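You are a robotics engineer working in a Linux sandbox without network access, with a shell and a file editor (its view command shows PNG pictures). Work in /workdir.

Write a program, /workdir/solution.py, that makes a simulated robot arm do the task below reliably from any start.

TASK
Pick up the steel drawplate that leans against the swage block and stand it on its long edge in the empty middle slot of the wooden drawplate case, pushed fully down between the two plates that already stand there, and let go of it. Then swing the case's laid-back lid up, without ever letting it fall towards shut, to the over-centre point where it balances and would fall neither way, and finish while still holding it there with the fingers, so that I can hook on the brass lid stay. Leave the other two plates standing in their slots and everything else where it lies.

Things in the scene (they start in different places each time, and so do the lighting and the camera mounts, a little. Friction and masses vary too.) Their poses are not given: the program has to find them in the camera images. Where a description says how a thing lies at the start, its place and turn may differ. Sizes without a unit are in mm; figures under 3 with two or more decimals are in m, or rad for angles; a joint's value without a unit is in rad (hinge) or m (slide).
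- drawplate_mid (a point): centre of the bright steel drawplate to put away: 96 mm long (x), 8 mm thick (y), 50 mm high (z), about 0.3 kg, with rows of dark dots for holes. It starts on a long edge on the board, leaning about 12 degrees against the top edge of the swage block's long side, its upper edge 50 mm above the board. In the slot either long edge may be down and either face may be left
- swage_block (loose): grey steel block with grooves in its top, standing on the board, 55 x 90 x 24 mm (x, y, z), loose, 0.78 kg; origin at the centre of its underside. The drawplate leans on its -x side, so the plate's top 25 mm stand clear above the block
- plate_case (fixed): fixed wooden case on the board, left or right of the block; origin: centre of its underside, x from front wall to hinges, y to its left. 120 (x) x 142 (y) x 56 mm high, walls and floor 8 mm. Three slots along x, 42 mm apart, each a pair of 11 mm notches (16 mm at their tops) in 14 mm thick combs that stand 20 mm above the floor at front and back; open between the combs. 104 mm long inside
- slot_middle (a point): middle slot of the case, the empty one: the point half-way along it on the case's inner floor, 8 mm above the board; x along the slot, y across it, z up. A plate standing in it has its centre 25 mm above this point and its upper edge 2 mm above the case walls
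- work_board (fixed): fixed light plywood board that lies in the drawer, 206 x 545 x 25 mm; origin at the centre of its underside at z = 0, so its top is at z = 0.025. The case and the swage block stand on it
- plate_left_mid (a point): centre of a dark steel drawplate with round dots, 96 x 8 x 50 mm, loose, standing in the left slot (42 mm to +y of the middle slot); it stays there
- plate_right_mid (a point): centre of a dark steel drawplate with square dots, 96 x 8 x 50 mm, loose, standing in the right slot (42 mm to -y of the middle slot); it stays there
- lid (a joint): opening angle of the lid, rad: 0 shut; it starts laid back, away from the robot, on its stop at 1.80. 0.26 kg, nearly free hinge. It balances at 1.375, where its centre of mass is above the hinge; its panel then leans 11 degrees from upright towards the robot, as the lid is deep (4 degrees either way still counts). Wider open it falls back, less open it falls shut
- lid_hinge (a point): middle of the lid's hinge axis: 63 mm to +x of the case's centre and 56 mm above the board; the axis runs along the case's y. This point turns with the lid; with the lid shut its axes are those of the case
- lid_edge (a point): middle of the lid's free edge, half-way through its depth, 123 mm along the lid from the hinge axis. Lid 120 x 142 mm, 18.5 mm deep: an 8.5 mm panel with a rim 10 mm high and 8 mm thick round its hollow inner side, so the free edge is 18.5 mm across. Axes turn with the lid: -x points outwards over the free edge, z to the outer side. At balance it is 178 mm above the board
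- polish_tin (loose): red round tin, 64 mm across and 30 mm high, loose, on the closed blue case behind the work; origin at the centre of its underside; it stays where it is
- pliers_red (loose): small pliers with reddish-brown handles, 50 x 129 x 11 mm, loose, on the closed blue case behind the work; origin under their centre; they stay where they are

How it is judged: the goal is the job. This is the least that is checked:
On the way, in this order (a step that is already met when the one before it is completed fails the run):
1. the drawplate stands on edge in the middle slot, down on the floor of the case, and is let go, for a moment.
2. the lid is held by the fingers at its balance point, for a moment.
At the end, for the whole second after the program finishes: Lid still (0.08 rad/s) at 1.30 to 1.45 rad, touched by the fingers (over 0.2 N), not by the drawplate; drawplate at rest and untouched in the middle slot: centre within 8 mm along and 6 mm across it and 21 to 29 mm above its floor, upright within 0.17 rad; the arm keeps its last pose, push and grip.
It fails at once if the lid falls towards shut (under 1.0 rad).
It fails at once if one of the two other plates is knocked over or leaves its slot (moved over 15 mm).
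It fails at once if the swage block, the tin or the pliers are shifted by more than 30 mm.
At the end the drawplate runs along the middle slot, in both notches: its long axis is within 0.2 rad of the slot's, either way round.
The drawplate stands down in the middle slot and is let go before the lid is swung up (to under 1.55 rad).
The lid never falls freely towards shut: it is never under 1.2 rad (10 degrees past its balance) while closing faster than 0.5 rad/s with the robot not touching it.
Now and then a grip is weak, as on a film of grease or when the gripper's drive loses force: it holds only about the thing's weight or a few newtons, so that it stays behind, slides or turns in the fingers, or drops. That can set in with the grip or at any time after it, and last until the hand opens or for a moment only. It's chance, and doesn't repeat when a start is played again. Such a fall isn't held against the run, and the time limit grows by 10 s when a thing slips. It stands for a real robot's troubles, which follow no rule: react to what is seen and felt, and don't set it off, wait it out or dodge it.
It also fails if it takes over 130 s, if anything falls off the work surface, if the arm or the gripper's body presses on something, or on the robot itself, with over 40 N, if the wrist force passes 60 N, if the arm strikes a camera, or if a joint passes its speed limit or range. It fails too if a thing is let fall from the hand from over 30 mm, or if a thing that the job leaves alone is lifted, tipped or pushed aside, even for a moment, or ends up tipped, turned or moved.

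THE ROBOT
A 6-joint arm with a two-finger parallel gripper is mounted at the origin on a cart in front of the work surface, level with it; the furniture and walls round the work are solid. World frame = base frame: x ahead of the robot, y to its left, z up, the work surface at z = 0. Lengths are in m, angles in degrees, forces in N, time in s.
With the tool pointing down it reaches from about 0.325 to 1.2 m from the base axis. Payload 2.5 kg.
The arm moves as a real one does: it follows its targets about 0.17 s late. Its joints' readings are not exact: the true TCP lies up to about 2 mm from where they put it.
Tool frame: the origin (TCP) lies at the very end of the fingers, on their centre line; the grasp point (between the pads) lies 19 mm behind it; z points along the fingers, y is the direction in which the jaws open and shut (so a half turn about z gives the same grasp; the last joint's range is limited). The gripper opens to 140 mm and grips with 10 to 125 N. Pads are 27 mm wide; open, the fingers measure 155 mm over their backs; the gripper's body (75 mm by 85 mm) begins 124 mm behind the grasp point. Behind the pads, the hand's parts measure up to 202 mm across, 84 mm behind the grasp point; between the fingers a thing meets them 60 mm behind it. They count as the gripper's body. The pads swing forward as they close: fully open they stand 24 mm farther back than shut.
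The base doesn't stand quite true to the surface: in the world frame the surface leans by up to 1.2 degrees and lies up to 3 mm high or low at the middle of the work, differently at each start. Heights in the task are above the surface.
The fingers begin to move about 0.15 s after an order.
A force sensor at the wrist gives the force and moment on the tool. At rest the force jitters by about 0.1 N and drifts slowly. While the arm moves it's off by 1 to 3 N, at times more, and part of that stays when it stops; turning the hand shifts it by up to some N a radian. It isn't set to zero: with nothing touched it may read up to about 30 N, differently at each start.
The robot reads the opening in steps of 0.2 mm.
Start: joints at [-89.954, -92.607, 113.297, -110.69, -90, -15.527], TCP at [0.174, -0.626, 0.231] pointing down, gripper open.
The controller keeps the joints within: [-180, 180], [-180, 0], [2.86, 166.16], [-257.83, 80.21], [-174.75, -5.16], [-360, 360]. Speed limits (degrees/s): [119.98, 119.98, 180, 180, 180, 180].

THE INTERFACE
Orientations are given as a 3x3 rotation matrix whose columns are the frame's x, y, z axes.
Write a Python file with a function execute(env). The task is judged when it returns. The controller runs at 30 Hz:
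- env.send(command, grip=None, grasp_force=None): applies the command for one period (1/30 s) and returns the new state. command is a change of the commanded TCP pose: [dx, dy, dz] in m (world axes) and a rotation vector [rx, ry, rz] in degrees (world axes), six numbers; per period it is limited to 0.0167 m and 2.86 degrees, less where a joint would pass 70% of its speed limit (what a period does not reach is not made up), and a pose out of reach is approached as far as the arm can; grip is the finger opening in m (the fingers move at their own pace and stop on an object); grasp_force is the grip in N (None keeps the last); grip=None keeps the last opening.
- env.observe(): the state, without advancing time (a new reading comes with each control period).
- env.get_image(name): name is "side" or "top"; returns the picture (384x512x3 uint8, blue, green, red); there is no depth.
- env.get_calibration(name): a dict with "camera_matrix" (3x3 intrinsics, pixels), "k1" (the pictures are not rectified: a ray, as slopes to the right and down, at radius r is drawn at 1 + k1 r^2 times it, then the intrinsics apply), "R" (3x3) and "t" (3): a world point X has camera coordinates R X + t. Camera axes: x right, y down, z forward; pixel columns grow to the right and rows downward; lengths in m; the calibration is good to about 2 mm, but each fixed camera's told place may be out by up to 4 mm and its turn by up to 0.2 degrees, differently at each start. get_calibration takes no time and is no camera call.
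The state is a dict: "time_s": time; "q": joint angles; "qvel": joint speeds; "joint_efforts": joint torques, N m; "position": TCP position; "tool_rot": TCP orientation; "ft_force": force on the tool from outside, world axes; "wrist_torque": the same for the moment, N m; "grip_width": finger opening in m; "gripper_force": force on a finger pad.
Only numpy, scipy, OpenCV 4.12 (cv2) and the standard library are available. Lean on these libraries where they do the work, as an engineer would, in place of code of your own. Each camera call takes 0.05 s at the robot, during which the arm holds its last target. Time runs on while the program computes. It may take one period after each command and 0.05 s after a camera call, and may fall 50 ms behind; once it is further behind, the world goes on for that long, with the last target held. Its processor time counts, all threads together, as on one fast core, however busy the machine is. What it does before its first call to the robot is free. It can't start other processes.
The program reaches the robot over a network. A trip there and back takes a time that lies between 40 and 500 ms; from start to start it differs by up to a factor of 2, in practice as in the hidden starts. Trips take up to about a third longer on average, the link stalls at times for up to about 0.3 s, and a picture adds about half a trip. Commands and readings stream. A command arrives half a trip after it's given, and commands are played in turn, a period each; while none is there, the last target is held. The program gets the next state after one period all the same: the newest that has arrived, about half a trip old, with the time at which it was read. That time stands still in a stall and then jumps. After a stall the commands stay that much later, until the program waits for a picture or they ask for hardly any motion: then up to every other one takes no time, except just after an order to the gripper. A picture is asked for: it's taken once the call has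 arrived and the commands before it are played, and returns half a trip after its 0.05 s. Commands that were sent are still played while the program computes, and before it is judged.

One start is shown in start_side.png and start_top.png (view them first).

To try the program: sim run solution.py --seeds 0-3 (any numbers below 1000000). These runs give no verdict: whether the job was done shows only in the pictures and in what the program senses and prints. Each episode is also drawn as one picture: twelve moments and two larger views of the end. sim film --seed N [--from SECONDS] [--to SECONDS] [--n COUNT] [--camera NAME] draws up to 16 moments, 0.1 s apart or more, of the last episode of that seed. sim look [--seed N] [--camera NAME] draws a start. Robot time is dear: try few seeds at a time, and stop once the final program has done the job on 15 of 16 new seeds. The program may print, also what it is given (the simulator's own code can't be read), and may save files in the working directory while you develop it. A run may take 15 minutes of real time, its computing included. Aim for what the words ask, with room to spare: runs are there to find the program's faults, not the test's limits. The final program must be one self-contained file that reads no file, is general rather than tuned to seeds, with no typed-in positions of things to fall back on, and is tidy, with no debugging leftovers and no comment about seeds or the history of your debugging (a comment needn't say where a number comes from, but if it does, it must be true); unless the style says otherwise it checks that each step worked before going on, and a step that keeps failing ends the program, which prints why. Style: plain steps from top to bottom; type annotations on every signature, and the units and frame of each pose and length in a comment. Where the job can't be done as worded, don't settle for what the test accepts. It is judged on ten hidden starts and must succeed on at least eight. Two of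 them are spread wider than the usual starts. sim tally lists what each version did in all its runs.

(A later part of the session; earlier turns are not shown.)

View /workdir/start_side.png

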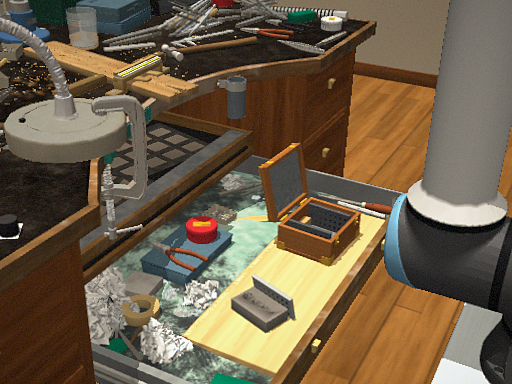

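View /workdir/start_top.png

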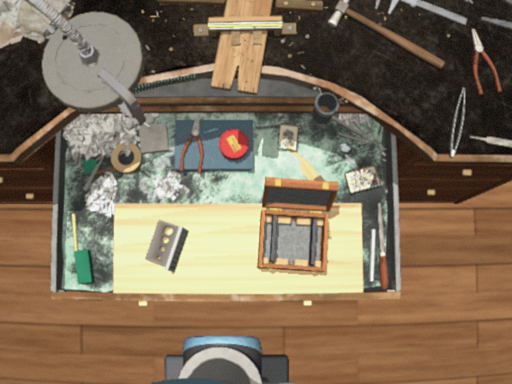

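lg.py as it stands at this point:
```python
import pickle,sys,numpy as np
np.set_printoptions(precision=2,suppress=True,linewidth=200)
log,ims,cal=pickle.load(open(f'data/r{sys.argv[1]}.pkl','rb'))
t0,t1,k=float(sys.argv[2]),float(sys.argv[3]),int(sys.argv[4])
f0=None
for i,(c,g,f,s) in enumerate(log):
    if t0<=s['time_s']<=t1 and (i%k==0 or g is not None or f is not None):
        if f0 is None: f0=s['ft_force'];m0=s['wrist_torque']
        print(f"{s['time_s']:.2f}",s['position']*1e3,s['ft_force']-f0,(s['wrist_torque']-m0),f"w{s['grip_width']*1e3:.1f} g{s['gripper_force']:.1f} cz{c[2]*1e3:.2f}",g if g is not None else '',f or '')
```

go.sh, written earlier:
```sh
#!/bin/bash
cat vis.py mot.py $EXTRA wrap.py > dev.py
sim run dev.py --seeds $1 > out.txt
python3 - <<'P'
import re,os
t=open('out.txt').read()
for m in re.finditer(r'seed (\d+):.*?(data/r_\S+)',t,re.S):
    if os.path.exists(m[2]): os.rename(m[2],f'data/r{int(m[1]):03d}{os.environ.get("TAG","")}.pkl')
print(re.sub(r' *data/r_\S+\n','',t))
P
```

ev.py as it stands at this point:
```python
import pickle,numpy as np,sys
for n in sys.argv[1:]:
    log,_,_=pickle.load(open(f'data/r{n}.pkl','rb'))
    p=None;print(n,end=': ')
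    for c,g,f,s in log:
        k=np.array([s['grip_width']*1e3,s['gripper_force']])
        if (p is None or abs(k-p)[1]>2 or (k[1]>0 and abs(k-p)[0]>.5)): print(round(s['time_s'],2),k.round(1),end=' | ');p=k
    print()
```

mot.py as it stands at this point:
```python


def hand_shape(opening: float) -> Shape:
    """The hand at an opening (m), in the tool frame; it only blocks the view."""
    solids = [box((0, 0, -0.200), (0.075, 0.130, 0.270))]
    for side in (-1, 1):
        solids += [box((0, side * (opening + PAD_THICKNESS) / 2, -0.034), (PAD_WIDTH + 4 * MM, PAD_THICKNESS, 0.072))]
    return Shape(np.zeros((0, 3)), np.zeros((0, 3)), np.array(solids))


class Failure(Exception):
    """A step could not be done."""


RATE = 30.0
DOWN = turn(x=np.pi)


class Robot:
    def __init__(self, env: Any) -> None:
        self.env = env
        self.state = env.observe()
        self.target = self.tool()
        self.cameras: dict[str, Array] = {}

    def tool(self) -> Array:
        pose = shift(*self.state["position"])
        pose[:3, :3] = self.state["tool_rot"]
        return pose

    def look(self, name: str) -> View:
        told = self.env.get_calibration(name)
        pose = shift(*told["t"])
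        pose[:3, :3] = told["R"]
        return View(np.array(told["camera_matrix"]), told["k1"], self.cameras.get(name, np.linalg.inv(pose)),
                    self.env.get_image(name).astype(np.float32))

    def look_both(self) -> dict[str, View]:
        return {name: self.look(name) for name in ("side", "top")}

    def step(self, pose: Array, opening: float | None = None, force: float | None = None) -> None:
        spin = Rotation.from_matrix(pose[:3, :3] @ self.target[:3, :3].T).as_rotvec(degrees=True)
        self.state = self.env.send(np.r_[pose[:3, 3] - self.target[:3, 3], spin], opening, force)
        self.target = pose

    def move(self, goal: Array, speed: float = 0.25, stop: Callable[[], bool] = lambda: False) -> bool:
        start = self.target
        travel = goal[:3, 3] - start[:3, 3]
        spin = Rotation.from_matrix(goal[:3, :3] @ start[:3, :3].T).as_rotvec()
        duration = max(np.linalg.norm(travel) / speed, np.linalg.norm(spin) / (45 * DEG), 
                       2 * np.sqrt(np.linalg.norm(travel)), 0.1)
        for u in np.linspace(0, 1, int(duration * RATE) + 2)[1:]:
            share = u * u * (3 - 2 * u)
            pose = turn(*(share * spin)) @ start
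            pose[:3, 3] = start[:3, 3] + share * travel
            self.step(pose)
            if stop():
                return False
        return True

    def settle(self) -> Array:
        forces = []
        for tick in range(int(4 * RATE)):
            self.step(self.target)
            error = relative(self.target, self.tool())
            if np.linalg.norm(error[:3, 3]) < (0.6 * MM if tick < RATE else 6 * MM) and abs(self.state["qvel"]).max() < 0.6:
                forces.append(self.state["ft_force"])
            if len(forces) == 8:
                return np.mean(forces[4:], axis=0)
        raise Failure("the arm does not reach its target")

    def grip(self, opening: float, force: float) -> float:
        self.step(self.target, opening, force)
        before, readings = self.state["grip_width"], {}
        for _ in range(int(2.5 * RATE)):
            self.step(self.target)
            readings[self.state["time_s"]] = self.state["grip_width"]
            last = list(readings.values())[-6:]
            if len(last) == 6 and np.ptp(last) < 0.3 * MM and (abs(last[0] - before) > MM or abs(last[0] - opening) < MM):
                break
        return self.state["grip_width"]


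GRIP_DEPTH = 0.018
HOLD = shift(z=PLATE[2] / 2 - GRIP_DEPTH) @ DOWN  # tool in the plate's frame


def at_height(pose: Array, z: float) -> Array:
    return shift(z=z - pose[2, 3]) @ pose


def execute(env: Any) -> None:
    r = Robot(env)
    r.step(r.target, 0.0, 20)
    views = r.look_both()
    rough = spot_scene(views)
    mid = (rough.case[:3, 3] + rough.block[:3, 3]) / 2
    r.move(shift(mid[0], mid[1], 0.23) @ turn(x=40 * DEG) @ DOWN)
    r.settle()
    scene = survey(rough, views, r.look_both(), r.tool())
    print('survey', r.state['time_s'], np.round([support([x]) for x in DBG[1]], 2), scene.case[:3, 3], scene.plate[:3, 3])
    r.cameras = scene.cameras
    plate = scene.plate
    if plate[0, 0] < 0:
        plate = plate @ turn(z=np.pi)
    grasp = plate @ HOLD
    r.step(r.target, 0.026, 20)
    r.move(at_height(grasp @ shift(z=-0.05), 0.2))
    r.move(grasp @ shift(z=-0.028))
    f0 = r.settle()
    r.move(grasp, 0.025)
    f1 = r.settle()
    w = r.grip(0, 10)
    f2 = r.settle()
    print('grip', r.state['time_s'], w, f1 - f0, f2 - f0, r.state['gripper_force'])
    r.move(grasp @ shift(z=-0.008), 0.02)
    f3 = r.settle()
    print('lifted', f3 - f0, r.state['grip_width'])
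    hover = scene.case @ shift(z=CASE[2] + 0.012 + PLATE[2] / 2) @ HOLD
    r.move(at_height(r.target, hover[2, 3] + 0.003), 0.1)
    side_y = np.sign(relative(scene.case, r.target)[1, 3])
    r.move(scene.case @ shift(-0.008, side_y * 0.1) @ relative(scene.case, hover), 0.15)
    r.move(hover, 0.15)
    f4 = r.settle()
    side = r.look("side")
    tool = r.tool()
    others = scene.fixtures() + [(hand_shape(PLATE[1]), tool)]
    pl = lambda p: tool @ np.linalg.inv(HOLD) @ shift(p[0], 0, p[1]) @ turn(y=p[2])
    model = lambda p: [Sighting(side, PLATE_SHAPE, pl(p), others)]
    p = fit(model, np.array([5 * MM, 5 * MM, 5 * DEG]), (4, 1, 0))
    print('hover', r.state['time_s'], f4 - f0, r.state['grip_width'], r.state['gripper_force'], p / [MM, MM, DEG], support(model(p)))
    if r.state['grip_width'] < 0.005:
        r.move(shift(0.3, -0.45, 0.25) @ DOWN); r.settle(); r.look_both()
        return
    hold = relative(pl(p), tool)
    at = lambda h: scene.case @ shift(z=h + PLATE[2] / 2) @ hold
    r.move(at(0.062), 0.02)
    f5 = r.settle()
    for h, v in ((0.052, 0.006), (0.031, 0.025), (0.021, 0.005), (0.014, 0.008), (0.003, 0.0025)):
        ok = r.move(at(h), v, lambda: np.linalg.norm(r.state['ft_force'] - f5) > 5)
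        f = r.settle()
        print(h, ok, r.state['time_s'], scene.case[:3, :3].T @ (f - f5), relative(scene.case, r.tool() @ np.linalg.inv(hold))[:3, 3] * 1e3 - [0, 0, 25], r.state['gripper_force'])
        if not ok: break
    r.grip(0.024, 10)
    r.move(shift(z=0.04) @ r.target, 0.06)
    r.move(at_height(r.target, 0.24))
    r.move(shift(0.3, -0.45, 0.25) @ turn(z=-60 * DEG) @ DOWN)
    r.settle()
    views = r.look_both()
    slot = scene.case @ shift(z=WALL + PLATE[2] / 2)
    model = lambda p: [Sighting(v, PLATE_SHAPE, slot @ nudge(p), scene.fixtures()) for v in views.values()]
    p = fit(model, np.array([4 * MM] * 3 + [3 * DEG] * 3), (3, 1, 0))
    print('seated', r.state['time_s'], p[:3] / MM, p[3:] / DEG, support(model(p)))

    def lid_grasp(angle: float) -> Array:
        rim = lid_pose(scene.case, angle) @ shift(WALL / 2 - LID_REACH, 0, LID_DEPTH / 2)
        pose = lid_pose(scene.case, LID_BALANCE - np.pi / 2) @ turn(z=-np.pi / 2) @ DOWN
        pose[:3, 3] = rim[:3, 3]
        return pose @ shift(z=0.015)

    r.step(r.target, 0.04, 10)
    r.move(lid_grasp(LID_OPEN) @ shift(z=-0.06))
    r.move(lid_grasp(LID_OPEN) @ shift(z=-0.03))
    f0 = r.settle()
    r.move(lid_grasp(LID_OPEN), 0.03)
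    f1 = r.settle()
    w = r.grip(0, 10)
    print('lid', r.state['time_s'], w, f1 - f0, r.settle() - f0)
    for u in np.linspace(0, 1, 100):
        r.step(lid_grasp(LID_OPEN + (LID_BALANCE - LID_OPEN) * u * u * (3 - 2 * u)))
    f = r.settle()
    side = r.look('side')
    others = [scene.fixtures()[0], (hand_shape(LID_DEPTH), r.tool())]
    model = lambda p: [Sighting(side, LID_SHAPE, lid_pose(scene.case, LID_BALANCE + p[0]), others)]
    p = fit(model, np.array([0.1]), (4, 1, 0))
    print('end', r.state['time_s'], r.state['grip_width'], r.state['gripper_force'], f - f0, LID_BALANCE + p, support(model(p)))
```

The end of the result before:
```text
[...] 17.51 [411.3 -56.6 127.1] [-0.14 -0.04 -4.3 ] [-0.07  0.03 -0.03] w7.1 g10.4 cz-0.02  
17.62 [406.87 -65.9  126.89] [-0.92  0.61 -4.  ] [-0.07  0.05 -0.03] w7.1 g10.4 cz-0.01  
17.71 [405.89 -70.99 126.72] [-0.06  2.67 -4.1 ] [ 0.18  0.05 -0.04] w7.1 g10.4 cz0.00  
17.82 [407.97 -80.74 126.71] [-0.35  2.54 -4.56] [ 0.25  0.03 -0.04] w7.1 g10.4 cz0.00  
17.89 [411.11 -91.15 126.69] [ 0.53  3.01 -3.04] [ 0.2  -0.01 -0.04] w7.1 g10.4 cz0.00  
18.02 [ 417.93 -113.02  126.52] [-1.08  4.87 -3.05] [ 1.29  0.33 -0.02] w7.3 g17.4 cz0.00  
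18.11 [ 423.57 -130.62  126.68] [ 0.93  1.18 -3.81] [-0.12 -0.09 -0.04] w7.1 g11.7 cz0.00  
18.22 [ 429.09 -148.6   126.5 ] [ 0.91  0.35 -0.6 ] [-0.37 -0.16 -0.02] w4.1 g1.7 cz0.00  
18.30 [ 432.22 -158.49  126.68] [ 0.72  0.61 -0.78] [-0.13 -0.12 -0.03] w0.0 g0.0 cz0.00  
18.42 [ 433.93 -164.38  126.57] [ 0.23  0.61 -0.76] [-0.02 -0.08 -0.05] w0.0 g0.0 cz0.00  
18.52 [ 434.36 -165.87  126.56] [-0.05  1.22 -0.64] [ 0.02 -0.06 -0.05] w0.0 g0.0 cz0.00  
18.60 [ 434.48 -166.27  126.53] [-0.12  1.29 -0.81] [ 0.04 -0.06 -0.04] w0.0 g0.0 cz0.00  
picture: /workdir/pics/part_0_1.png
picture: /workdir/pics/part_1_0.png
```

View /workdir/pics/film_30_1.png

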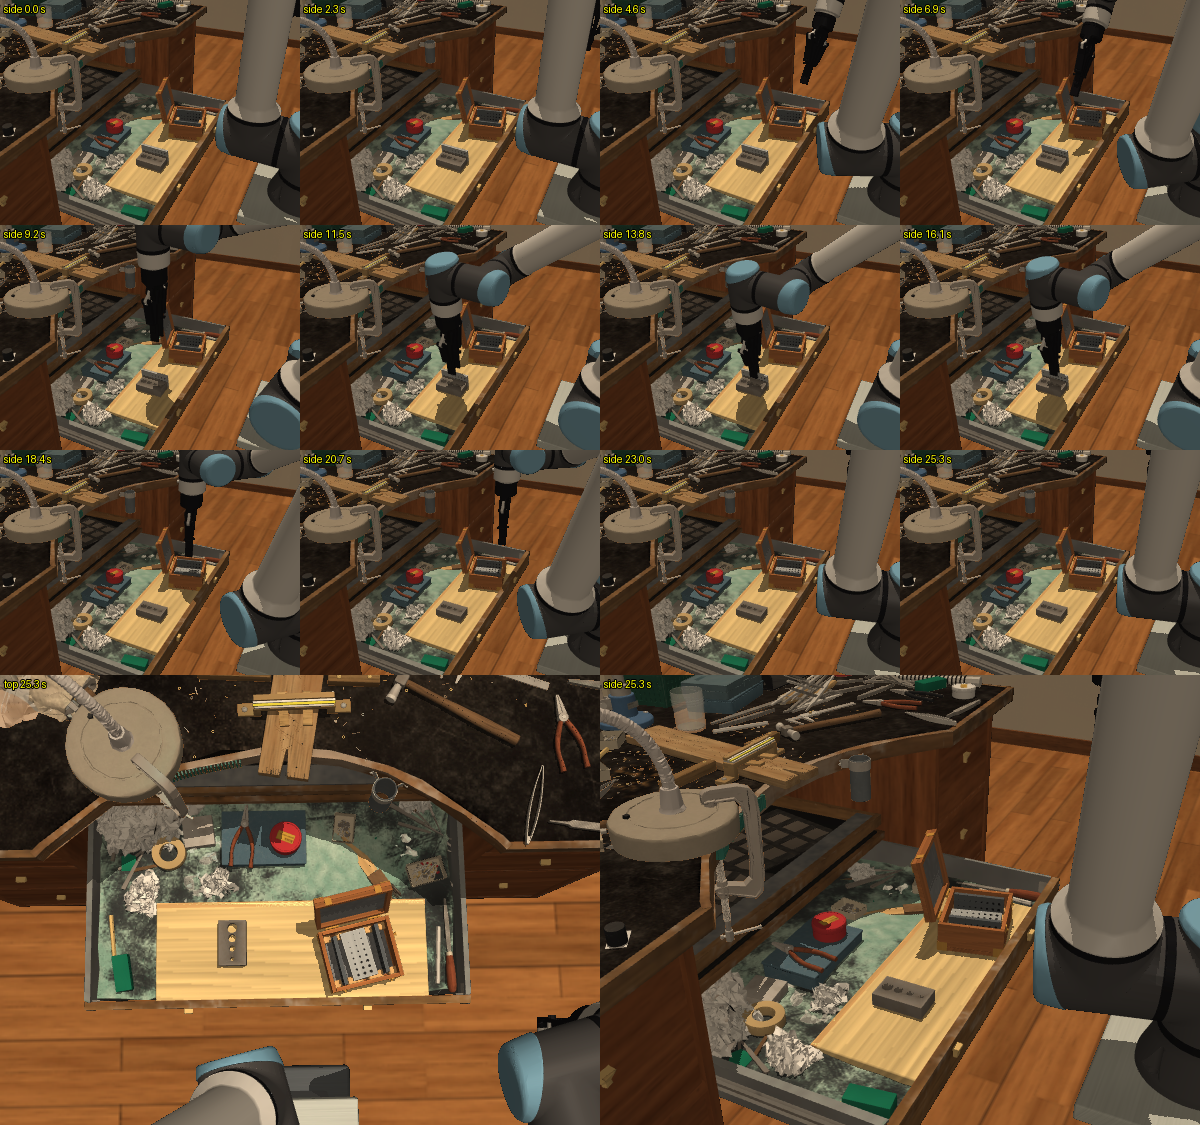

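```bash
cd /workdir; cat vis.py mot.py > lib.py; cat > rv.py <<'E'
import pickle,cv2,numpy as np,sys,time
import lib as V
np.set_printoptions(precision=2,suppress=True,linewidth=200)
MM,DEG=V.MM,V.DEG
def mk(c,im,pose=None):
    T=np.eye(4);T[:3,:3]=c['R'];T[:3,3]=c['t']
    return V.View(c['camera_matrix'],c['k1'],np.linalg.inv(T) if pose is None else pose,im.astype(np.float32))
def tool(s):
    T=np.eye(4);T[:3,:3]=s['tool_rot'];T[:3,3]=s['position'];return T
def draw(ss,k=4,size=(110,110),dots=True):
    v=ss[0].view; im=cv2.resize(v.image.astype(np.uint8),None,fx=k,fy=k,interpolation=cv2.INTER_CUBIC); al=[]
    for s in ss:
        px,n,seen=s.view.edges(s.shape,s.pose,s.others); al.append(px)
        if dots:
          for p in px[seen]: cv2.circle(im,tuple(np.rint(((p+.5)*k-.5)*4).astype(int)),4,(255,0,255),-1,cv2.LINE_AA,2)
    al=np.vstack(al); c=(al.max(0)+al.min(0))/2*k
    return cv2.getRectSubPix(im,(size[0]*k,size[1]*k),tuple(np.rint(c)))
def load(n):
    log,ims,cal=pickle.load(open(f'data/r{n}.pkl','rb'))
    views={n:mk(cal[n],im) for n,im,s in ims[:2]}; fv={n:mk(cal[n],im) for n,im,s in ims[2:4]}
    sc=V.survey(V.spot_scene(views),views,fv,tool(ims[2][2]))
    return sc,[(n,mk(cal[n],im,sc.cameras[n]),s) for n,im,s in ims],log
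E
cat > a.py <<'E'
from rv import *
rows=[]
for n in('000','002','003'):
    sc,ims,log=load(n); _,side,s=ims[4]; T=tool(s)
    others = sc.fixtures() + [(V.hand_shape(.008), T)]
    pl = lambda p: T @ np.linalg.inv(V.HOLD) @ V.shift(p[0], 0, p[1]) @ V.turn(y=p[2])
    model = lambda p: [V.Sighting(side, V.PLATE_SHAPE, pl(p), others)]
    p = V.fit(model, np.array([5 * MM, 5 * MM, 5 * DEG]), (4, 1, 0)); print(p*1e3)
    row=[draw(model(p),7,(70,70))]
    slot = sc.case @ V.shift(z=.033)
    model = lambda p: [V.Sighting(v, V.PLATE_SHAPE, slot @ V.nudge(p), sc.fixtures()) for _,v,_ in ims[5:7]]
    p = V.fit(model, np.array([4 * MM] * 3 + [3 * DEG] * 3), (3, 1, 0))
    rows.append(np.hstack(row+[draw([x],7,(70,70)) for x in model(p)]))
cv2.imwrite('t.png',np.vstack(rows))
E
python3 a.py
```

View /workdir/t.png

```text
[-3.28 -8.43  7.98]
[ -1.36   0.99 -11.77]
[-2.    2.12  9.98]
```

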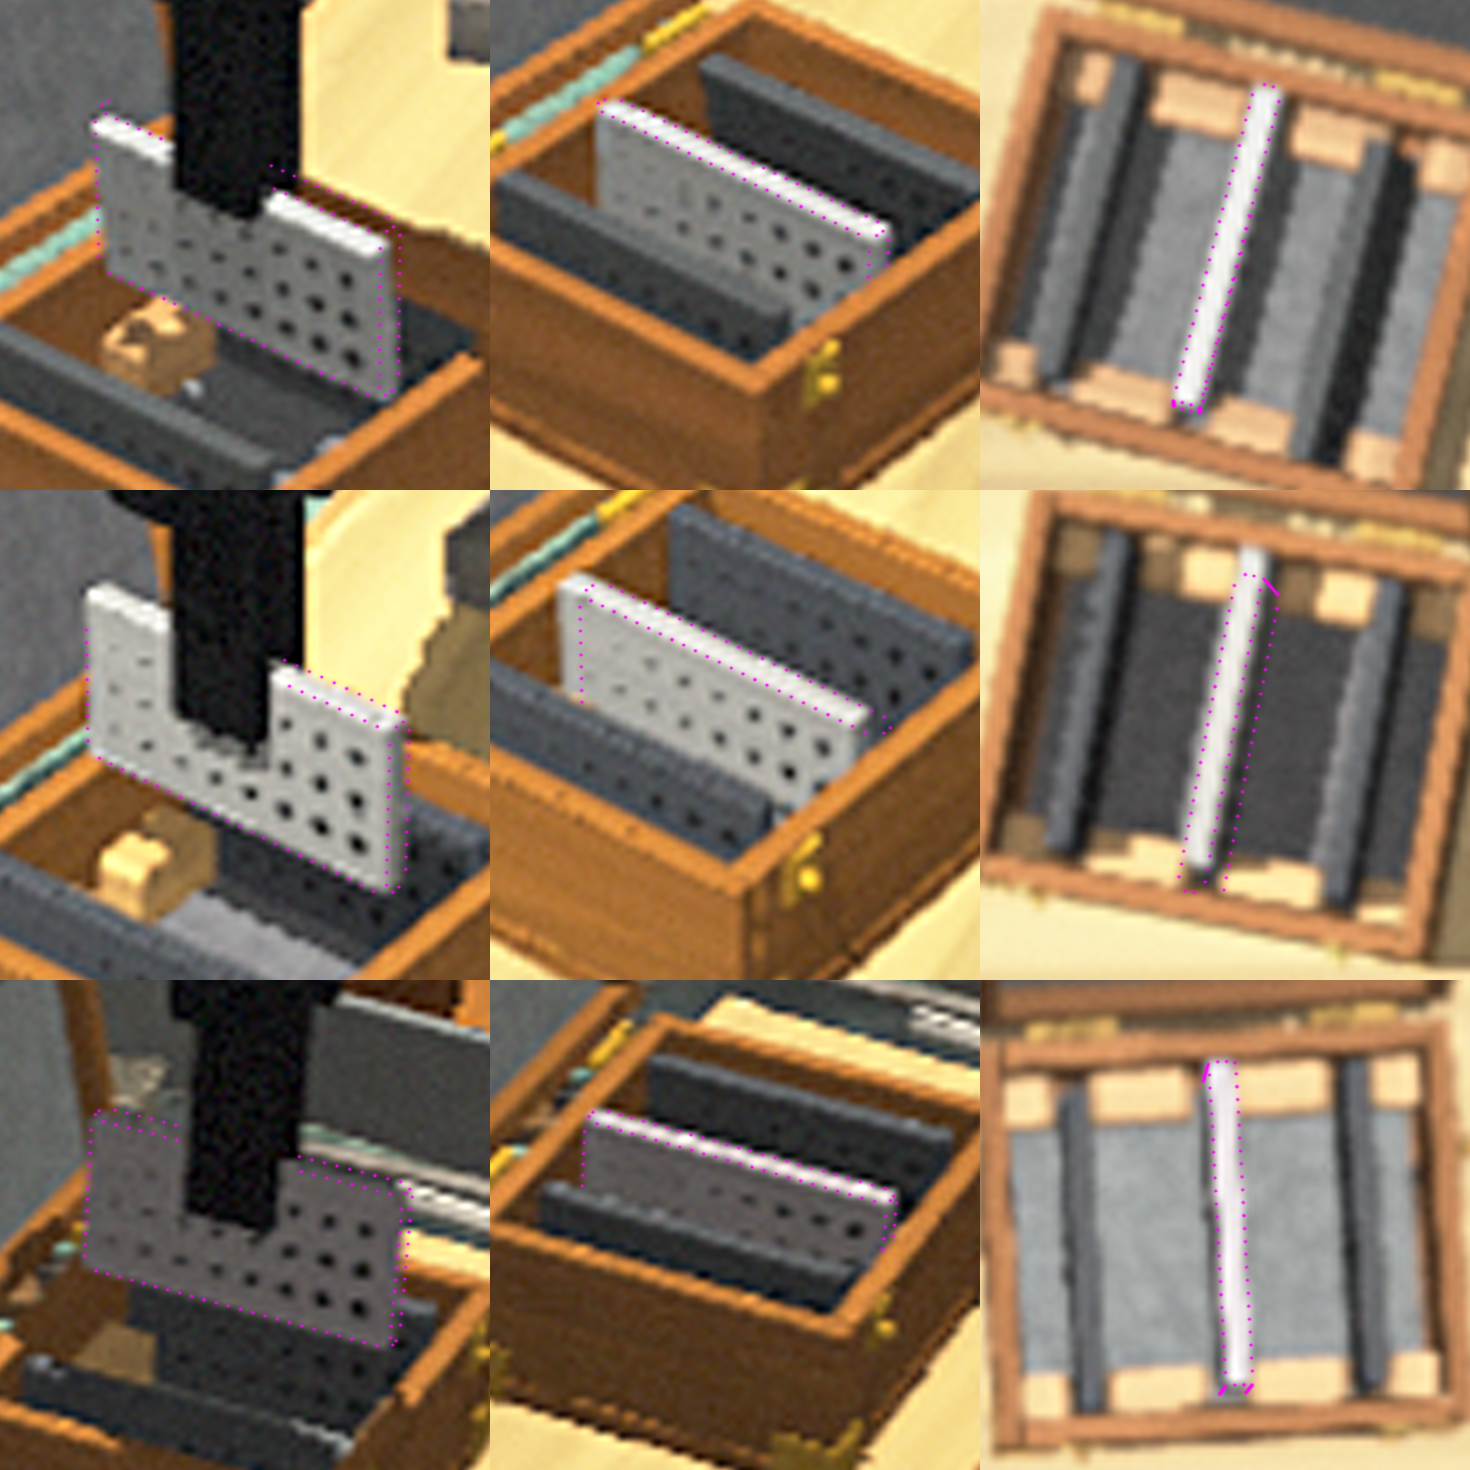

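```bash
cd /workdir; cat >> vis.py <<'E'


def edge_scores(views: Iterable[View], poses: Array, others: list[Item]) -> Array:
    """For each of many poses of the plate, how well its visible edges lie on edges in the views."""
    total, count = np.zeros(len(poses)), np.zeros(len(poses))
    for view in views:
        pixels, normals, seen = view.edges(PLATE_SKETCH, poses, others)
        slope = np.sqrt(((view.colours(pixels + normals) - view.colours(pixels - normals)) ** 2).mean(-1)) / 2
        total += (seen * slope / (slope + EDGE_CONTRAST)).sum(1)
        count += seen.sum(1)
    return total / (count + 5)


def best_plate(views: list[View], poses: Array, others: list[Item], spread: Array,
               tries: int) -> tuple[Array, float]:
    """Refine the most promising of many poses of the plate, each free by `spread` (m and rad, plate
    frame). Returns the best pose and its support."""
    scores, results = edge_scores(views, poses, others), []
    corners = apply(poses, box((0, 0, 0), PLATE))
    for _ in range(tries):
        index = scores.argmax()
        scores[np.linalg.norm(corners - corners[index], axis=-1).max(1) < 4 * MM] = 0

        def model(p: Array) -> list[Sighting]:
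            return [Sighting(view, PLATE_SHAPE, poses[index] @ nudge(p), others) for view in views]

        sightings = model(fit(model, spread, (1, 0)))
        results.append((sightings[0].pose, support(sightings)))
    return max(results, key=lambda result: result[1])


def combinations(*stacks: Sequence[Array]) -> Array:
    """Every product of one pose from each stack, as one stack."""
    result = np.eye(4)[None]
    for stack in stacks:
        result = (result[:, None] @ np.array(stack)[None]).reshape(-1, 4, 4)
    return result
E
python3 - <<'E'
t=open('mot.py').read()
t=t.replace('''    def settle(self)''','''    def feel(self, direction: Array, distance: float, speed: float) -> Array | None:
        rest = self.settle()
        while distance > 0:
            read_at = self.state["time_s"]
            self.step(shift(*(direction * speed / RATE)) @ self.target)
            distance -= speed / RATE
            while self.state["time_s"] == read_at:
                self.step(self.target)
            if np.linalg.norm(self.state["ft_force"] - rest) > 2.0:
                self.step(shift(*(direction * ((self.state["position"] - self.target[:3, 3]) @ direction))) @ self.target)
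                return self.settle() - rest
        return None

    def settle(self)''')
a=t.index('def execute'); b=t.index("    def lid_grasp")
t=t[:a]+'''def see_held(r, scene):
    side, tool = r.look("side"), r.tool()
    poses = combinations([tool @ np.linalg.inv(HOLD) @ shift(z=0.016)],
                         [turn(y=a) for a in np.arange(-24, 25, 3) * DEG],
                         [shift(x, 0, z - 0.016) for x, z in product(np.arange(-6, 7, 2) * MM, np.arange(-18, 7, 2) * MM)])
    others = scene.fixtures() + [(hand_shape(PLATE[1]), tool)]
    plate, s = best_plate([side], poses, others, np.array([3 * MM, 0, 3 * MM, 0, 3 * DEG, 0]), 4)
    d = relative(tool @ np.linalg.inv(HOLD), plate)
    print('held', r.state['time_s'], d[:3, 3] * 1e3, np.degrees(d[0, 2]).round(1), round(s, 2))
    return plate


def execute(env: Any) -> None:
    r = Robot(env)
    r.step(r.target, 0.0, 20)
    views = r.look_both()
    rough = spot_scene(views)
    r.move(shift(0.41, views["top"].pose[1, 3], 0.26) @ turn(y=35 * DEG) @ DOWN)
    r.settle()
    scene = survey(rough, views, r.look_both(), r.tool())
    print('survey', r.state['time_s'], np.round([support([x]) for x in DBG[1]], 2), scene.case[:3, 3], scene.plate[:3, 3])
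    r.cameras = scene.cameras
    plate = scene.plate
    if plate[0, 0] < 0:
        plate = plate @ turn(z=np.pi)
    grasp = plate @ HOLD
    r.step(r.target, 0.026, 20)
    r.move(at_height(grasp @ shift(z=-0.05), 0.23))
    r.move(grasp @ shift(z=-0.028))
    for k in range(3):
        r.move(grasp, 0.025)
        f0 = r.settle()
        w = r.grip(0, 10)
        f2 = r.settle()
        r.move(grasp @ shift(z=-0.006), 0.02)
        f3 = r.settle()
        print('grip', r.state['time_s'], w, f2 - f0, f3 - f0, r.state['gripper_force'])
        if f3[2] - f0[2] < -1.6: break
        r.grip(0.026, 10)
    hover = scene.case @ shift(z=CASE[2] + 0.026 + PLATE[2] / 2) @ HOLD
    r.move(at_height(r.target, hover[2, 3]), 0.1)
    side_y = np.sign(relative(scene.case, r.target)[1, 3])
    r.move(scene.case @ shift(-0.008, side_y * 0.1) @ relative(scene.case, hover), 0.15)
    r.move(hover, 0.15)
    r.settle()
    if r.state['grip_width'] > 0.005:
        hold = relative(see_held(r, scene), r.tool())
        at = lambda h: scene.case @ shift(z=h + PLATE[2] / 2) @ hold
        r.move(at(0.060), 0.04)
        f5 = r.settle()
        r.move(at(0.030), 0.02, lambda: np.linalg.norm(r.state['ft_force'] - f5) > 4)
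        f = r.feel(-scene.case[:3, 2], 0.030, 0.0022)
        print('felt', r.state['time_s'], f, relative(scene.case, r.tool() @ np.linalg.inv(hold))[:3, 3] * 1e3 - [0, 0, 25], r.state['gripper_force'])
        see_held(r, scene)
    r.grip(0.024, 10)
    r.move(shift(z=0.04) @ r.target, 0.06)
    r.move(at_height(r.target, 0.24))
    r.move(shift(0.3, -0.45, 0.25) @ turn(z=-60 * DEG) @ DOWN)
    r.settle()
    views = r.look_both()
    slot = scene.case @ shift(z=WALL + PLATE[2] / 2)
    poses = combinations([slot], [shift(*(np.array(p) * MM)) for p in product(range(-4, 5, 2), (-2, 0, 2), range(0, 25, 2))])
    plate, s = best_plate(list(views.values()), poses, scene.fixtures(), np.array([2 * MM] * 3 + [3 * DEG] * 3), 3)
    d = relative(slot, plate)
    print('seated', r.state['time_s'], d[:3, 3] / MM, Rotation.from_matrix(d[:3, :3]).as_rotvec(degrees=True), s)
    return

'''+t[b:]
open('mot.py','w').write(t)
E
./go.sh 4-11; python3 ev.py 00{4..9} 010 011
```

```text
seed 4: ran (42.95 s, 0.97 s of it while the program computed)
  peaks (forces smoothed over 0.04 s; joint_speed as a share of its limit): {'wrist_N': 7.18, 'joint_speed': 0.39}
  printed:
    survey 5.8667 [0.73 0.6  0.65 0.59 0.69 0.68 0.73 0.7  0.58 0.53] [0.46 0.01 0.03] [ 0.46 -0.26  0.05]
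    grip 14.175 0.007328 [-0.35 -0.81  1.07] [ 0.08 -1.72 -2.95] 12.680370658636093
    held 17.9667 [-1.9  -0.    0.65] -1.0 0.52
    felt 33.1417 [-1.46  0.31  6.48] [ 0.16 -0.06  9.53] 13.345742225646973
    held 33.1417 [-2.79  0.    0.35] -2.1 0.57
    seated 39.6583 [-0.29  1.21  0.18] [ 3.05  0.36 -0.25] 0.7724214559887818
seed 5: ran (41.41 s, 1.02 s of it while the program computed)
  peaks (forces smoothed over 0.04 s; joint_speed as a share of its limit): {'wrist_N': 15.02, 'joint_speed': 0.42}
  printed:
    survey 5.5667 [0.71 0.62 0.67 0.62 0.69 0.66 0.71 0.75 0.6  0.59] [ 0.42 -0.17  0.02] [0.44 0.09 0.05]
    grip 13.575 0.007328 [-0.92 -0.6   2.03] [-0.12 -0.31 -3.4 ] 12.790480703115463
    held 17.325 [-1.31  0.    0.57] 0.0 0.62
    felt 32.6833 [-1.86  0.56  9.89] [ 0.25 -0.23  8.54] 13.908318132162094
    held 32.6833 [-0.77  0.    0.24] -0.1 0.77
    seated 38.3833 [0.31 0.13 0.07] [ 0.95  0.07 -0.05] 0.7262162457818012
seed 6: ran (41.67 s, 1.0 s of it while the program computed)
  peaks (forces smoothed over 0.04 s; joint_speed as a share of its limit): {'wrist_N': 13.99, 'joint_speed': 0.4}
  printed:
    survey 5.5833 [0.74 0.59 0.6  0.55 0.67 0.57 0.75 0.7  0.62 0.5 ] [0.45 0.04 0.03] [ 0.44 -0.17  0.05]
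    grip 13.6 0.007328 [-0.15 -0.26  0.12] [ 0.07 -0.05 -3.25] 14.131086319684982
    held 16.9583 [-0.28 -0.    1.15] 0.6 0.61
    felt 32.2083 [-0.19  0.93  5.71] [0.16 0.03 9.4 ] 14.747685939073563
    held 32.2083 [-1.22  0.    0.58] 0.7 0.69
    seated 38.5 [-5.11 -1.02  0.3 ] [-0.82  0.1   0.07] 0.7252753727660828
seed 7: ran (39.28 s, 0.99 s of it while the program computed)
  peaks (forces smoothed over 0.04 s; joint_speed as a share of its limit): {'wrist_N': 13.51, 'joint_speed': 0.39}
  printed:
    survey 5.25 [0.74 0.65 0.6  0.51 0.72 0.7  0.68 0.73 0.59 0.6 ] [ 0.45 -0.22  0.02] [0.47 0.   0.05]
    grip 12.7333 0.007328 [-0.48 -1.32  1.52] [-0.05 -1.39 -2.85] 10.67304253578186
    held 16.0333 [-0.07  0.   -0.21] -0.0 0.51
    felt 31.2833 [-2.14  0.89 10.56] [ 0.3  -0.26  8.01] 11.843100786209106
    held 31.2833 [-0.07  0.   -0.48] 0.0 0.61
    seated 36.45 [0.01 1.37 0.43] [ 1.16  0.3  -0.45] 0.7119878529506651
seed 8: ran (41.7 s, 0.96 s of it while the program computed)
  peaks (forces smoothed over 0.04 s; joint_speed as a share of its limit): {'wrist_N': 3.95, 'joint_speed': 0.43}
  printed:
    survey 5.7083 [0.72 0.66 0.6  0.55 0.68 0.68 0.76 0.75 0.54 0.73] [0.46 0.13 0.02] [ 0.45 -0.15  0.05]
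    grip 13.5 0.007328 [-0.08 -0.97  0.67] [ 0.33 -1.53 -3.08] 12.795076668262482
    held 17.2917 [-0.03 -0.    0.75] -1.9 0.63
    felt 31.975 [-0.98 -0.23  5.52] [ 0.1  -0.03 10.  ] 13.37532788515091
    held 31.975 [-0.17 -0.    0.36] -2.3 0.65
    seated 38.55 [ 0.19 -0.49 -0.2 ] [-0.98 -0.25  0.25] 0.7237438144312878
seed 9: ran (42.71 s, 0.95 s of it while the program computed)
  peaks (forces smoothed over 0.04 s; joint_speed as a share of its limit): {'wrist_N': 14.37, 'joint_speed': 0.39}
  printed:
    survey 5.6583 [0.73 0.68 0.55 0.61 0.66 0.68 0.73 0.71 0.56 0.62] [ 0.45 -0.11  0.02] [0.49 0.15 0.05]
    grip 14.025 0.007328 [ 0.4  -0.93  0.56] [ 0.81 -1.18 -2.8 ] 11.826707571744919
    held 17.8333 [ 0.01 -0.    0.84] 0.7 0.64
    felt 33.5 [0.17 0.78 6.03] [ 0.15 -0.18  8.31] 12.621747851371765
    held 33.5 [-0.5  -0.    0.22] 0.5 0.72
    seated 39.5333 [-4.52 -0.19 -0.43] [ 0.03 -0.17 -0.18] 0.7591316816662554
seed 10: ran (43.64 s, 0.95 s of it while the program computed)
  peaks (forces smoothed over 0.04 s; joint_speed as a share of its limit): {'wrist_N': 16.21, 'joint_speed': 0.4}
  printed:
    survey 5.6583 [0.65 0.6  0.61 0.54 0.64 0.6  0.69 0.64 0.54 0.72] [0.46 0.06 0.03] [ 0.47 -0.28  0.05]
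    grip 14.05 0.007557 [-0.12 -0.52  2.15] [ 0.07 -1.83 -2.21] 9.724303632974625
    held 18.3167 [ 0.62  0.   -0.07] -0.0 0.53
    felt 33.95 [-1.7   0.02  9.4 ] [ 0.38 -0.06  8.71] 10.82604244351387
    held 33.95 [-1.89  0.   -1.68] 1.9 0.73
    seated 40.4667 [-0.09 -0.09  0.24] [-0.37 -0.07  0.1 ] 0.7115043801195499
seed 11: ran (45.95 s, 0.97 s of it while the program computed)
  peaks (forces smoothed over 0.04 s; joint_speed as a share of its limit): {'wrist_N': 17.24, 'joint_speed': 0.44}
  printed:
    survey 5.4833 [0.5  0.57 0.53 0.54 0.55 0.58 0.72 0.66 0.61 0.68] [0.42 0.12 0.02] [ 0.47 -0.14  0.05]
    grip 13.2917 0.007328 [-0.4  -0.93  1.09] [-0.09 -0.94 -0.76] 12.337113171815872
    grip 17.825 0.007328 [-0.45 -0.82  1.19] [ 0.21 -1.41 -1.64] 12.330676317214966
    held 21.6167 [ -1.09  -0.   -11.68] -0.4 0.7
    felt 36.575 [-2.45  0.62 11.07] [0.39 0.08 8.62] 11.711325645446777
    held 36.575 [ -0.54   0.   -10.9 ] -3.3 0.68
    seated 43.0167 [ 0.36  0.12 -0.23] [-0.1  -0.15  0.09] 0.6776660139316211
seed 4 drawn, picture: /workdir/pics/film_38_4.png
seed 5 drawn, picture: /workdir/pics/film_38_5.png
seed 6 drawn, picture: /workdir/pics/film_38_6.png
seed 7 drawn, picture: /workdir/pics/film_38_7.png
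seed 8 drawn, picture: /workdir/pics/film_38_8.png
seed 9 drawn, picture: /workdir/pics/film_38_9.png
seed 10 drawn, picture: /workdir/pics/film_38_10.png
seed 11 drawn, picture: /workdir/pics/film_38_11.png
8 run

004: 0.0 [139.9   0. ] | 12.43 [ 7.3 13.1] | 34.74 [9.6 0. ] | 
005: 0.0 [139.9   0. ] | 11.88 [ 7.3 13.6] | 34.23 [17.2  0. ] | 
006: 0.0 [139.9   0. ] | 11.85 [8.  3.3] | 11.87 [ 7.3 14.5] | 33.71 [8.2 1.1] | 
007: 0.0 [139.9   0. ] | 10.97 [7.8 4. ] | 11.01 [ 7.3 11.1] | 32.55 [13.3  0. ] | 
008: 0.0 [139.9   0. ] | 11.84 [ 7.3 13.1] | 33.36 [8.2 0.6] | 
009: 0.0 [139.9   0. ] | 12.23 [7.8 4.1] | 12.25 [ 7.3 12.1] | 35.06 [9.6 0. ] | 
010: 0.0 [139.9   0. ] | 12.14 [9.8 0.9] | 12.18 [ 7.6 10.1] | 35.53 [15.3  0. ] | 
011: 0.0 [139.9   0. ] | 11.57 [7.8 2.7] | 11.62 [ 7.3 14.3] | 13.25 [ 7.3 12.3] | 13.95 [9.6 0. ] | 16.15 [ 7.3 14.4] | 17.62 [ 7.3 12.4] | 37.95 [8.  1.2] |
```

```bash
cd /workdir; python3 lg.py 011 11.3 19.5 5; cp mot.py mot_full.py; python3 - <<'E'
t=open('mot.py').read()
t=t.replace("    hover = scene.case @ shift(z=CASE[2] + 0.026","    r.move(shift(z=0.02)@r.target,0.05);r.settle();see_held(r,scene);return\n    hover = scene.case @ shift(z=CASE[2] + 0.026")
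open('mot.py','w').write(t)
E
TAG=b ./go.sh 0-1; TAG=b ./go.sh 11; cp mot_full.py mot.py
```

```text
11.38 [ 470.9  -143.14   52.47] [0. 0. 0.] [0. 0. 0.] w26.1 g0.0 cz0.00  
11.53 [ 470.92 -143.13   52.48] [-0.02  0.03 -0.21] [-0.01  0.01  0.  ] w16.0 g0.0 cz0.00  
11.70 [ 470.98 -143.28   52.61] [-0.68 -0.66  1.18] [-0.39  0.25 -0.04] w7.3 g14.3 cz0.00  
11.87 [ 470.98 -143.28   52.61] [-0.63 -0.94  0.94] [-0.46  0.19 -0.02] w7.3 g14.3 cz0.00  
12.05 [ 471.   -143.28   52.62] [-0.42 -0.88  0.87] [-0.45  0.18 -0.02] w7.3 g14.3 cz0.00  
12.22 [ 470.98 -143.3    52.6 ] [-0.55 -0.99  0.99] [-0.46  0.19 -0.02] w7.3 g14.3 cz0.87  
12.38 [ 470.95 -143.28   52.57] [-0.5  -0.93  0.92] [-0.46  0.19 -0.02] w7.3 g14.3 cz0.16  
12.55 [ 470.99 -143.27   52.62] [-0.47 -0.92  0.98] [-0.47  0.21 -0.02] w7.3 g14.3 cz0.00  
12.72 [ 470.86 -143.03   53.23] [-0.23 -1.66 -1.42] [-0.49  0.06  0.01] w7.3 g13.9 cz0.00  
12.88 [ 470.94 -142.4    56.1 ] [-0.26 -0.86 -0.87] [-0.36  0.07  0.  ] w7.3 g13.0 cz0.00  
13.04 [ 471.05 -142.01   57.99] [-0.17 -1.06 -0.91] [-0.31  0.04  0.02] w7.3 g12.4 cz0.00  
13.22 [ 471.04 -141.94   58.32] [-0.17 -0.97 -0.96] [-0.37  0.02  0.02] w7.3 g12.3 cz0.00  
13.32 [ 471.05 -141.91   58.35] [-0.12 -0.98 -1.01] [-0.38  0.01  0.03] w7.3 g12.3 cz0.00 0.026 10
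13.38 [ 471.04 -141.93   58.35] [-0.07 -1.02 -1.02] [-0.38  0.01  0.02] w7.3 g12.3 cz0.00  
13.55 [ 471.02 -141.91   58.34] [-0.12 -1.03 -0.97] [-0.36  0.01  0.01] w7.3 g12.3 cz0.00  
13.72 [ 471.01 -141.91   58.32] [-0.13 -1.04 -1.  ] [-0.37  0.    0.02] w7.3 g12.3 cz0.00  
13.88 [ 471.04 -141.91   58.36] [-0.03 -0.91 -1.14] [-0.38  0.    0.01] w7.3 g12.3 cz0.00  
14.04 [ 471.05 -141.85   58.34] [-0.1   0.2  -0.16] [-0.01  0.01  0.  ] w25.6 g0.0 cz0.00  
14.22 [ 471.04 -141.85   58.32] [-0.14  0.16 -0.24] [-0.01  0.01  0.02] w26.1 g0.0 cz0.00  
14.38 [ 471.08 -141.88   58.37] [-0.12  0.12 -0.23] [0.   0.01 0.01] w26.1 g0.0 cz-1.08  
14.55 [ 471.1  -141.87   58.39] [-0.1   0.18 -0.14] [-0.02  0.02  0.  ] w26.1 g0.0 cz0.00  
14.72 [ 471.07 -141.89   58.39] [-0.12  0.2  -0.22] [-0.01  0.01  0.  ] w26.1 g0.0 cz0.00  
14.88 [ 471.1  -142.09   57.71] [-0.21  0.72  0.15] [-0.01  0.01  0.  ] w26.1 g0.0 cz0.00  
15.05 [ 470.92 -142.77   54.19] [-0.19 -0.04 -0.38] [-0.01  0.01  0.01] w26.1 g0.0 cz0.00  
15.21 [ 470.9  -143.08   52.77] [-0.28  0.14 -0.24] [-0.01 -0.    0.01] w26.1 g0.0 cz0.00  
15.38 [ 470.91 -143.14   52.53] [-0.21  0.18 -0.08] [-0.    0.01  0.  ] w26.1 g0.0 cz0.00  
15.45 [ 470.91 -143.15   52.52] [-0.14  0.04 -0.01] [-0.    0.01 -0.  ] w26.1 g0.0 cz0.00 0 10
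15.54 [ 470.92 -143.16   52.5 ] [-0.1   0.15 -0.06] [-0.   -0.    0.01] w26.1 g0.0 cz0.00  
15.71 [ 470.92 -143.15   52.5 ] [-0.12  0.12 -0.  ] [-0.    0.01  0.01] w26.1 g0.0 cz0.00  
15.88 [ 470.9  -143.15   52.47] [-0.08  0.02 -0.03] [-0.    0.01  0.  ] w26.1 g0.0 cz0.00  
16.05 [ 470.93 -143.15   52.5 ] [-0.14  0.2   0.01] [-0.01  0.01  0.  ] w26.1 g0.0 cz0.00  
16.20 [ 470.94 -143.28   52.58] [-0.64 -0.53  1.4 ] [-0.34  0.26 -0.04] w7.3 g14.4 cz0.00  
16.38 [ 470.97 -143.29   52.59] [-0.6  -0.69  1.08] [-0.39  0.19 -0.02] w7.3 g14.4 cz0.00  
16.55 [ 470.97 -143.26   52.58] [-0.57 -0.72  1.11] [-0.38  0.19 -0.03] w7.3 g14.4 cz0.00  
16.69 [ 470.97 -143.24   52.57] [-0.57 -0.69  1.1 ] [-0.39  0.2  -0.03] w7.3 g14.4 cz0.80  
16.88 [ 470.98 -143.27   52.6 ] [-0.58 -0.74  1.04] [-0.39  0.2  -0.02] w7.3 g14.4 cz0.45  
17.05 [ 470.99 -143.3    52.61] [-0.62 -0.68  1.08] [-0.38  0.2  -0.03] w7.3 g14.4 cz0.00  
17.22 [ 470.83 -143.06   52.94] [-0.26 -1.9  -1.73] [-0.49  0.04  0.02] w7.3 g14.0 cz0.00  
17.38 [ 470.89 -142.45   55.81] [-0.58 -1.26 -1.77] [-0.38  0.08  0.  ] w7.3 g13.1 cz0.00  
17.55 [ 470.99 -141.99   57.86] [ 0.07 -1.11 -1.64] [-0.31  0.05  0.02] w7.3 g12.4 cz0.00  
17.70 [ 471.01 -141.94   58.26] [ 0.13 -1.45 -1.67] [-0.37  0.    0.01] w7.3 g12.4 cz0.00  
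17.85 [ 470.99 -141.93   58.31] [-0.04 -1.29 -1.73] [-0.39 -0.01  0.02] w7.3 g12.3 cz0.41  
18.05 [ 470.98 -141.89   58.29] [ 0.13 -1.31 -1.69] [-0.37 -0.01  0.02] w7.3 g12.3 cz3.54  
18.22 [ 471.   -141.91   58.3 ] [ 0.02 -1.2  -1.7 ] [-0.38 -0.02  0.02] w7.3 g12.3 cz4.82  
18.38 [ 471.01 -141.9    58.35] [ 0.12 -1.26 -1.78] [-0.37 -0.03  0.03] w7.3 g12.3 cz4.27  
18.53 [ 470.76 -141.7    61.79] [ 0.15 -0.13 -2.77] [ 0.27 -0.02  0.  ] w7.3 g11.4 cz1.88  
18.72 [ 470.78 -141.69   78.44] [-0.09  0.13 -3.94] [ 0.24 -0.04  0.01] w7.3 g10.6 cz0.00  
18.88 [ 471.01 -141.81   99.6 ] [ 0.93 -0.48 -2.38] [ 0.21 -0.03  0.01] w7.3 g10.6 cz0.01  
19.05 [ 471.15 -141.87  120.98] [ 0.32  0.27 -2.73] [ 0.19 -0.02  0.01] w7.3 g10.6 cz0.01  
19.22 [ 470.8  -141.23  130.73] [ 0.19 -0.29 -2.53] [ 0.1  -0.07  0.03] w7.3 g10.6 cz0.01  
19.38 [ 466.58 -132.99  132.4 ] [ 0.12 -0.51 -3.3 ] [ 0.06 -0.1   0.02] w7.3 g10.6 cz0.01  
seed 0: ran (17.93 s, 0.87 s of it while the program computed)
  peaks (forces smoothed over 0.04 s; joint_speed as a share of its limit): {'wrist_N': 3.92, 'joint_speed': 0.39}
  printed:
    survey 5.7 [0.73 0.62 0.62 0.51 0.74 0.67 0.76 0.66 0.63 0.65] [0.45 0.05 0.03] [ 0.47 -0.26  0.05]
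    grip 14.0333 0.007557 [ 0.08 -0.58  0.99] [ 0.63 -1.54 -3.02] 9.944575130939484
    held 15.4833 [ 0.17  0.   -0.4 ] 2.0 0.53
seed 1: ran (17.85 s, 0.86 s of it while the program computed)
  peaks (forces smoothed over 0.04 s; joint_speed as a share of its limit): {'wrist_N': 3.61, 'joint_speed': 0.39}
  printed:
    survey 5.6917 [0.67 0.6  0.61 0.54 0.62 0.67 0.69 0.7  0.66 0.6 ] [ 0.43 -0.17  0.03] [0.46 0.05 0.05]
    grip 13.8667 0.007557 [-0.09 -1.64  1.77] [ 0.01 -1.38 -2.96] 9.671022891998291
    held 15.35 [2.39 0.   1.22] -0.5 0.66
seed 0 drawn, picture: /workdir/pics/film_40_0.png
seed 1 drawn, picture: /workdir/pics/film_40_1.png
2 run

seed 11: ran (21.71 s, 0.96 s of it while the program computed)
  peaks (forces smoothed over 0.04 s; joint_speed as a share of its limit): {'wrist_N': 3.45, 'joint_speed': 0.39}
  printed:
    survey 5.5 [0.5  0.57 0.53 0.54 0.55 0.58 0.72 0.66 0.62 0.68] [0.42 0.12 0.02] [ 0.47 -0.14  0.05]
    grip 13.2917 0.007328 [-0.55 -0.71  1.36] [-0.06 -0.83 -0.81] 12.321939915418625
    grip 17.925 0.007328 [-0.56 -0.25  1.42] [ 0.11 -1.46 -2.9 ] 13.944258391857147
    held 19.3917 [-0.04 -0.    1.02] -1.4 0.65
seed 11 drawn, picture: /workdir/pics/film_41_11.png
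1 run
```

```bash
cd /workdir; python3 - <<'E'
t=open('mot.py').read()
t=t.replace("    hover = scene.case @ shift(z=CASE[2] + 0.026","    return\n    hover = scene.case @ shift(z=CASE[2] + 0.026")
open('mot.py','w').write(t)
E
TAG=c ./go.sh 11; TAG=d ./go.sh 11; sed -i 's/w = r.grip(0, 10)/w = r.grip(0, 25)/' mot.py; TAG=e ./go.sh 11; cp mot_full.py mot.py
cat vis.py mot.py > lib.py; cat > a.py <<'E'
from rv import *
rows=[]
for n in('006','009','011'):
    sc,ims,log=load(n); 
    slot = sc.case @ V.shift(z=.033); vs=[v for _,v,_ in ims[-2:]]
    poses = V.combinations([slot], [V.shift(*(np.array(p) * MM)) for p in V.product(range(-4, 5, 2), (-2, 0, 2), range(0, 25, 2))])
    plate, s = V.best_plate(vs, poses, sc.fixtures(), np.array([2 * MM] * 3 + [3 * DEG] * 3), 3)
    rows.append(np.hstack([draw([V.Sighting(v,V.PLATE_SHAPE,plate,sc.fixtures())],6,(70,70)) for v in vs]+[draw([V.Sighting(v,V.fingertips_shape(),tool(s))],6,(50,70)) for _,v,s in ims[2:4]]))
cv2.imwrite('t.png',np.vstack(rows))
E
python3 a.py
```

View /workdir/t.png

```text
seed 11: ran (14.95 s, 0.79 s of it while the program computed)
  peaks (forces smoothed over 0.04 s; joint_speed as a share of its limit): {'wrist_N': 3.56, 'joint_speed': 0.39}
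  printed:
    survey 5.4417 [0.5  0.57 0.53 0.54 0.55 0.58 0.72 0.66 0.6  0.68] [0.42 0.12 0.02] [ 0.47 -0.14  0.05]
    grip 13.1917 0.007328 [-0.59 -0.91  1.45] [-0.25 -1.67 -2.81] 13.852547854185104
seed 11 drawn, picture: /workdir/pics/film_42_11.png
1 run

seed 11: ran (14.97 s, 0.81 s of it while the program computed)
  peaks (forces smoothed over 0.04 s; joint_speed as a share of its limit): {'wrist_N': 3.63, 'joint_speed': 0.39}
  printed:
    survey 5.4667 [0.5  0.57 0.53 0.54 0.55 0.58 0.72 0.66 0.62 0.67] [0.42 0.12 0.02] [ 0.47 -0.14  0.05]
    grip 13.2083 0.007328 [-0.66 -0.68  1.41] [-0.17 -1.6  -2.72] 13.9180326461792
seed 11 drawn, picture: /workdir/pics/film_43_11.png
1 run

seed 11: ran (15.08 s, 0.85 s of it while the program computed)
  peaks (forces smoothed over 0.04 s; joint_speed as a share of its limit): {'wrist_N': 3.51, 'joint_speed': 0.39}
  printed:
    survey 5.4917 [0.5  0.57 0.53 0.53 0.55 0.58 0.72 0.66 0.61 0.67] [0.42 0.12 0.02] [ 0.47 -0.14  0.05]
    grip 13.2917 0.006641 [-0.56 -0.4   2.21] [-0.21 -1.43 -2.72] 26.832059919834137
seed 11 drawn, picture: /workdir/pics/film_44_11.png
1 run
```

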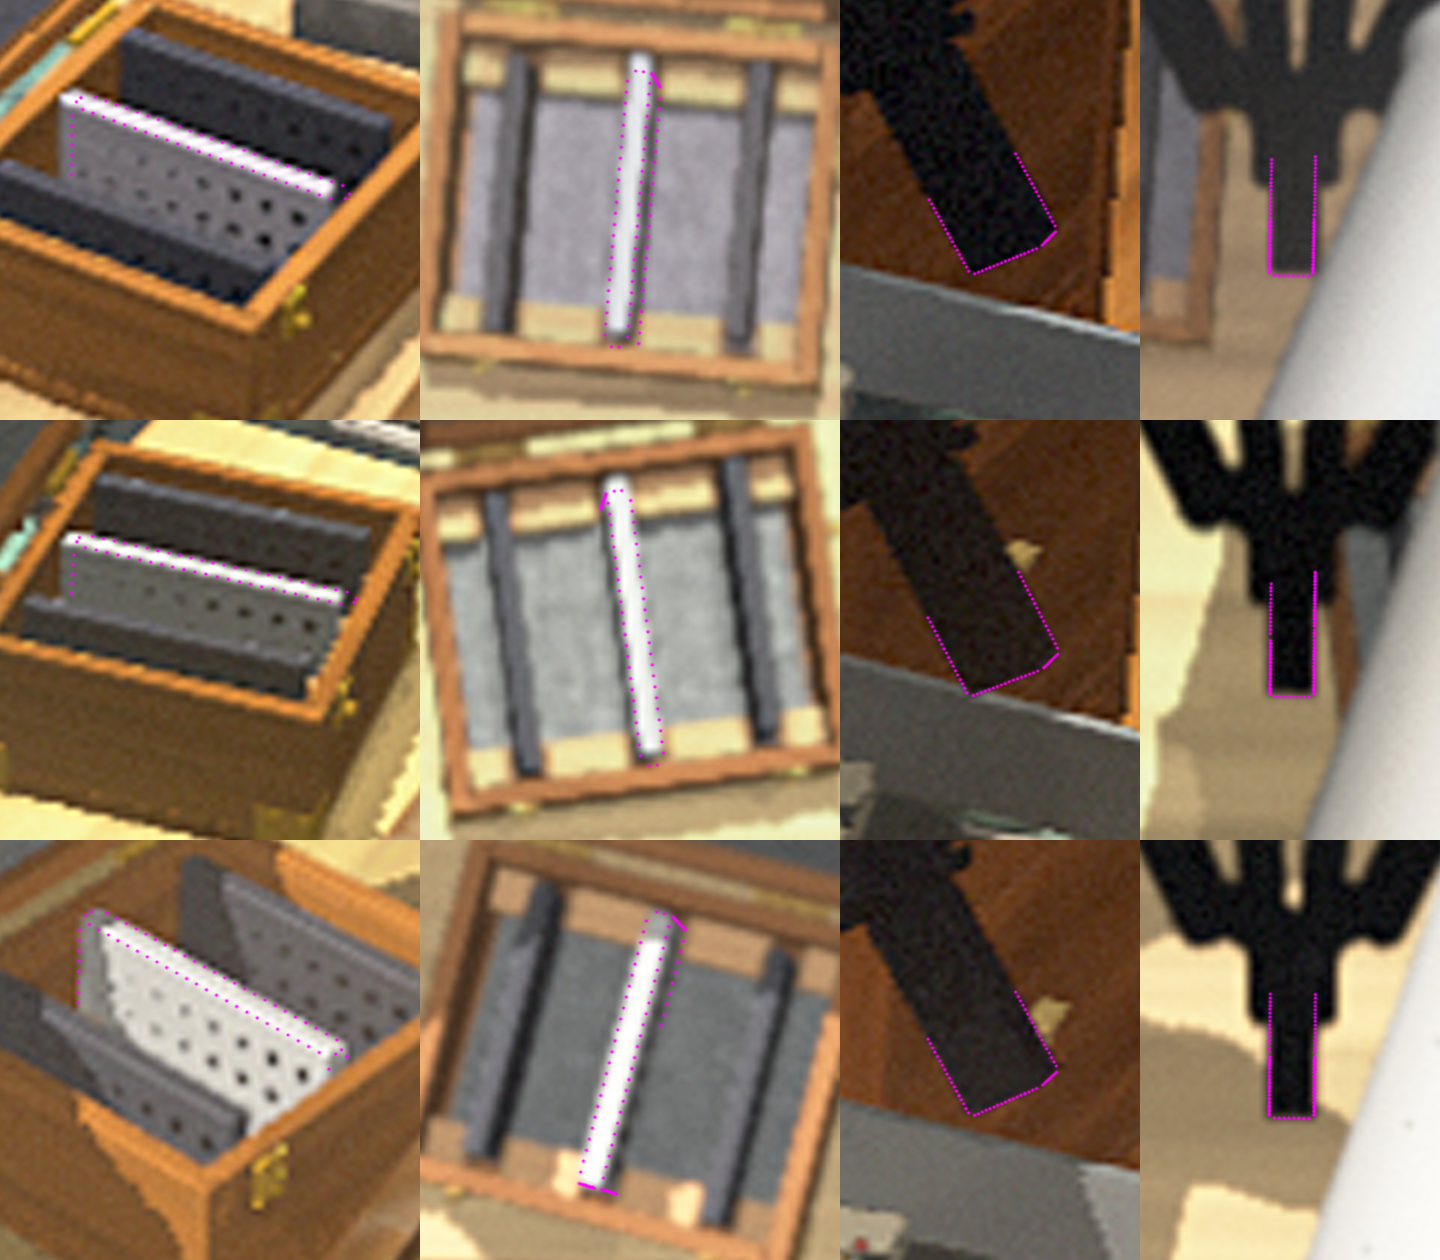

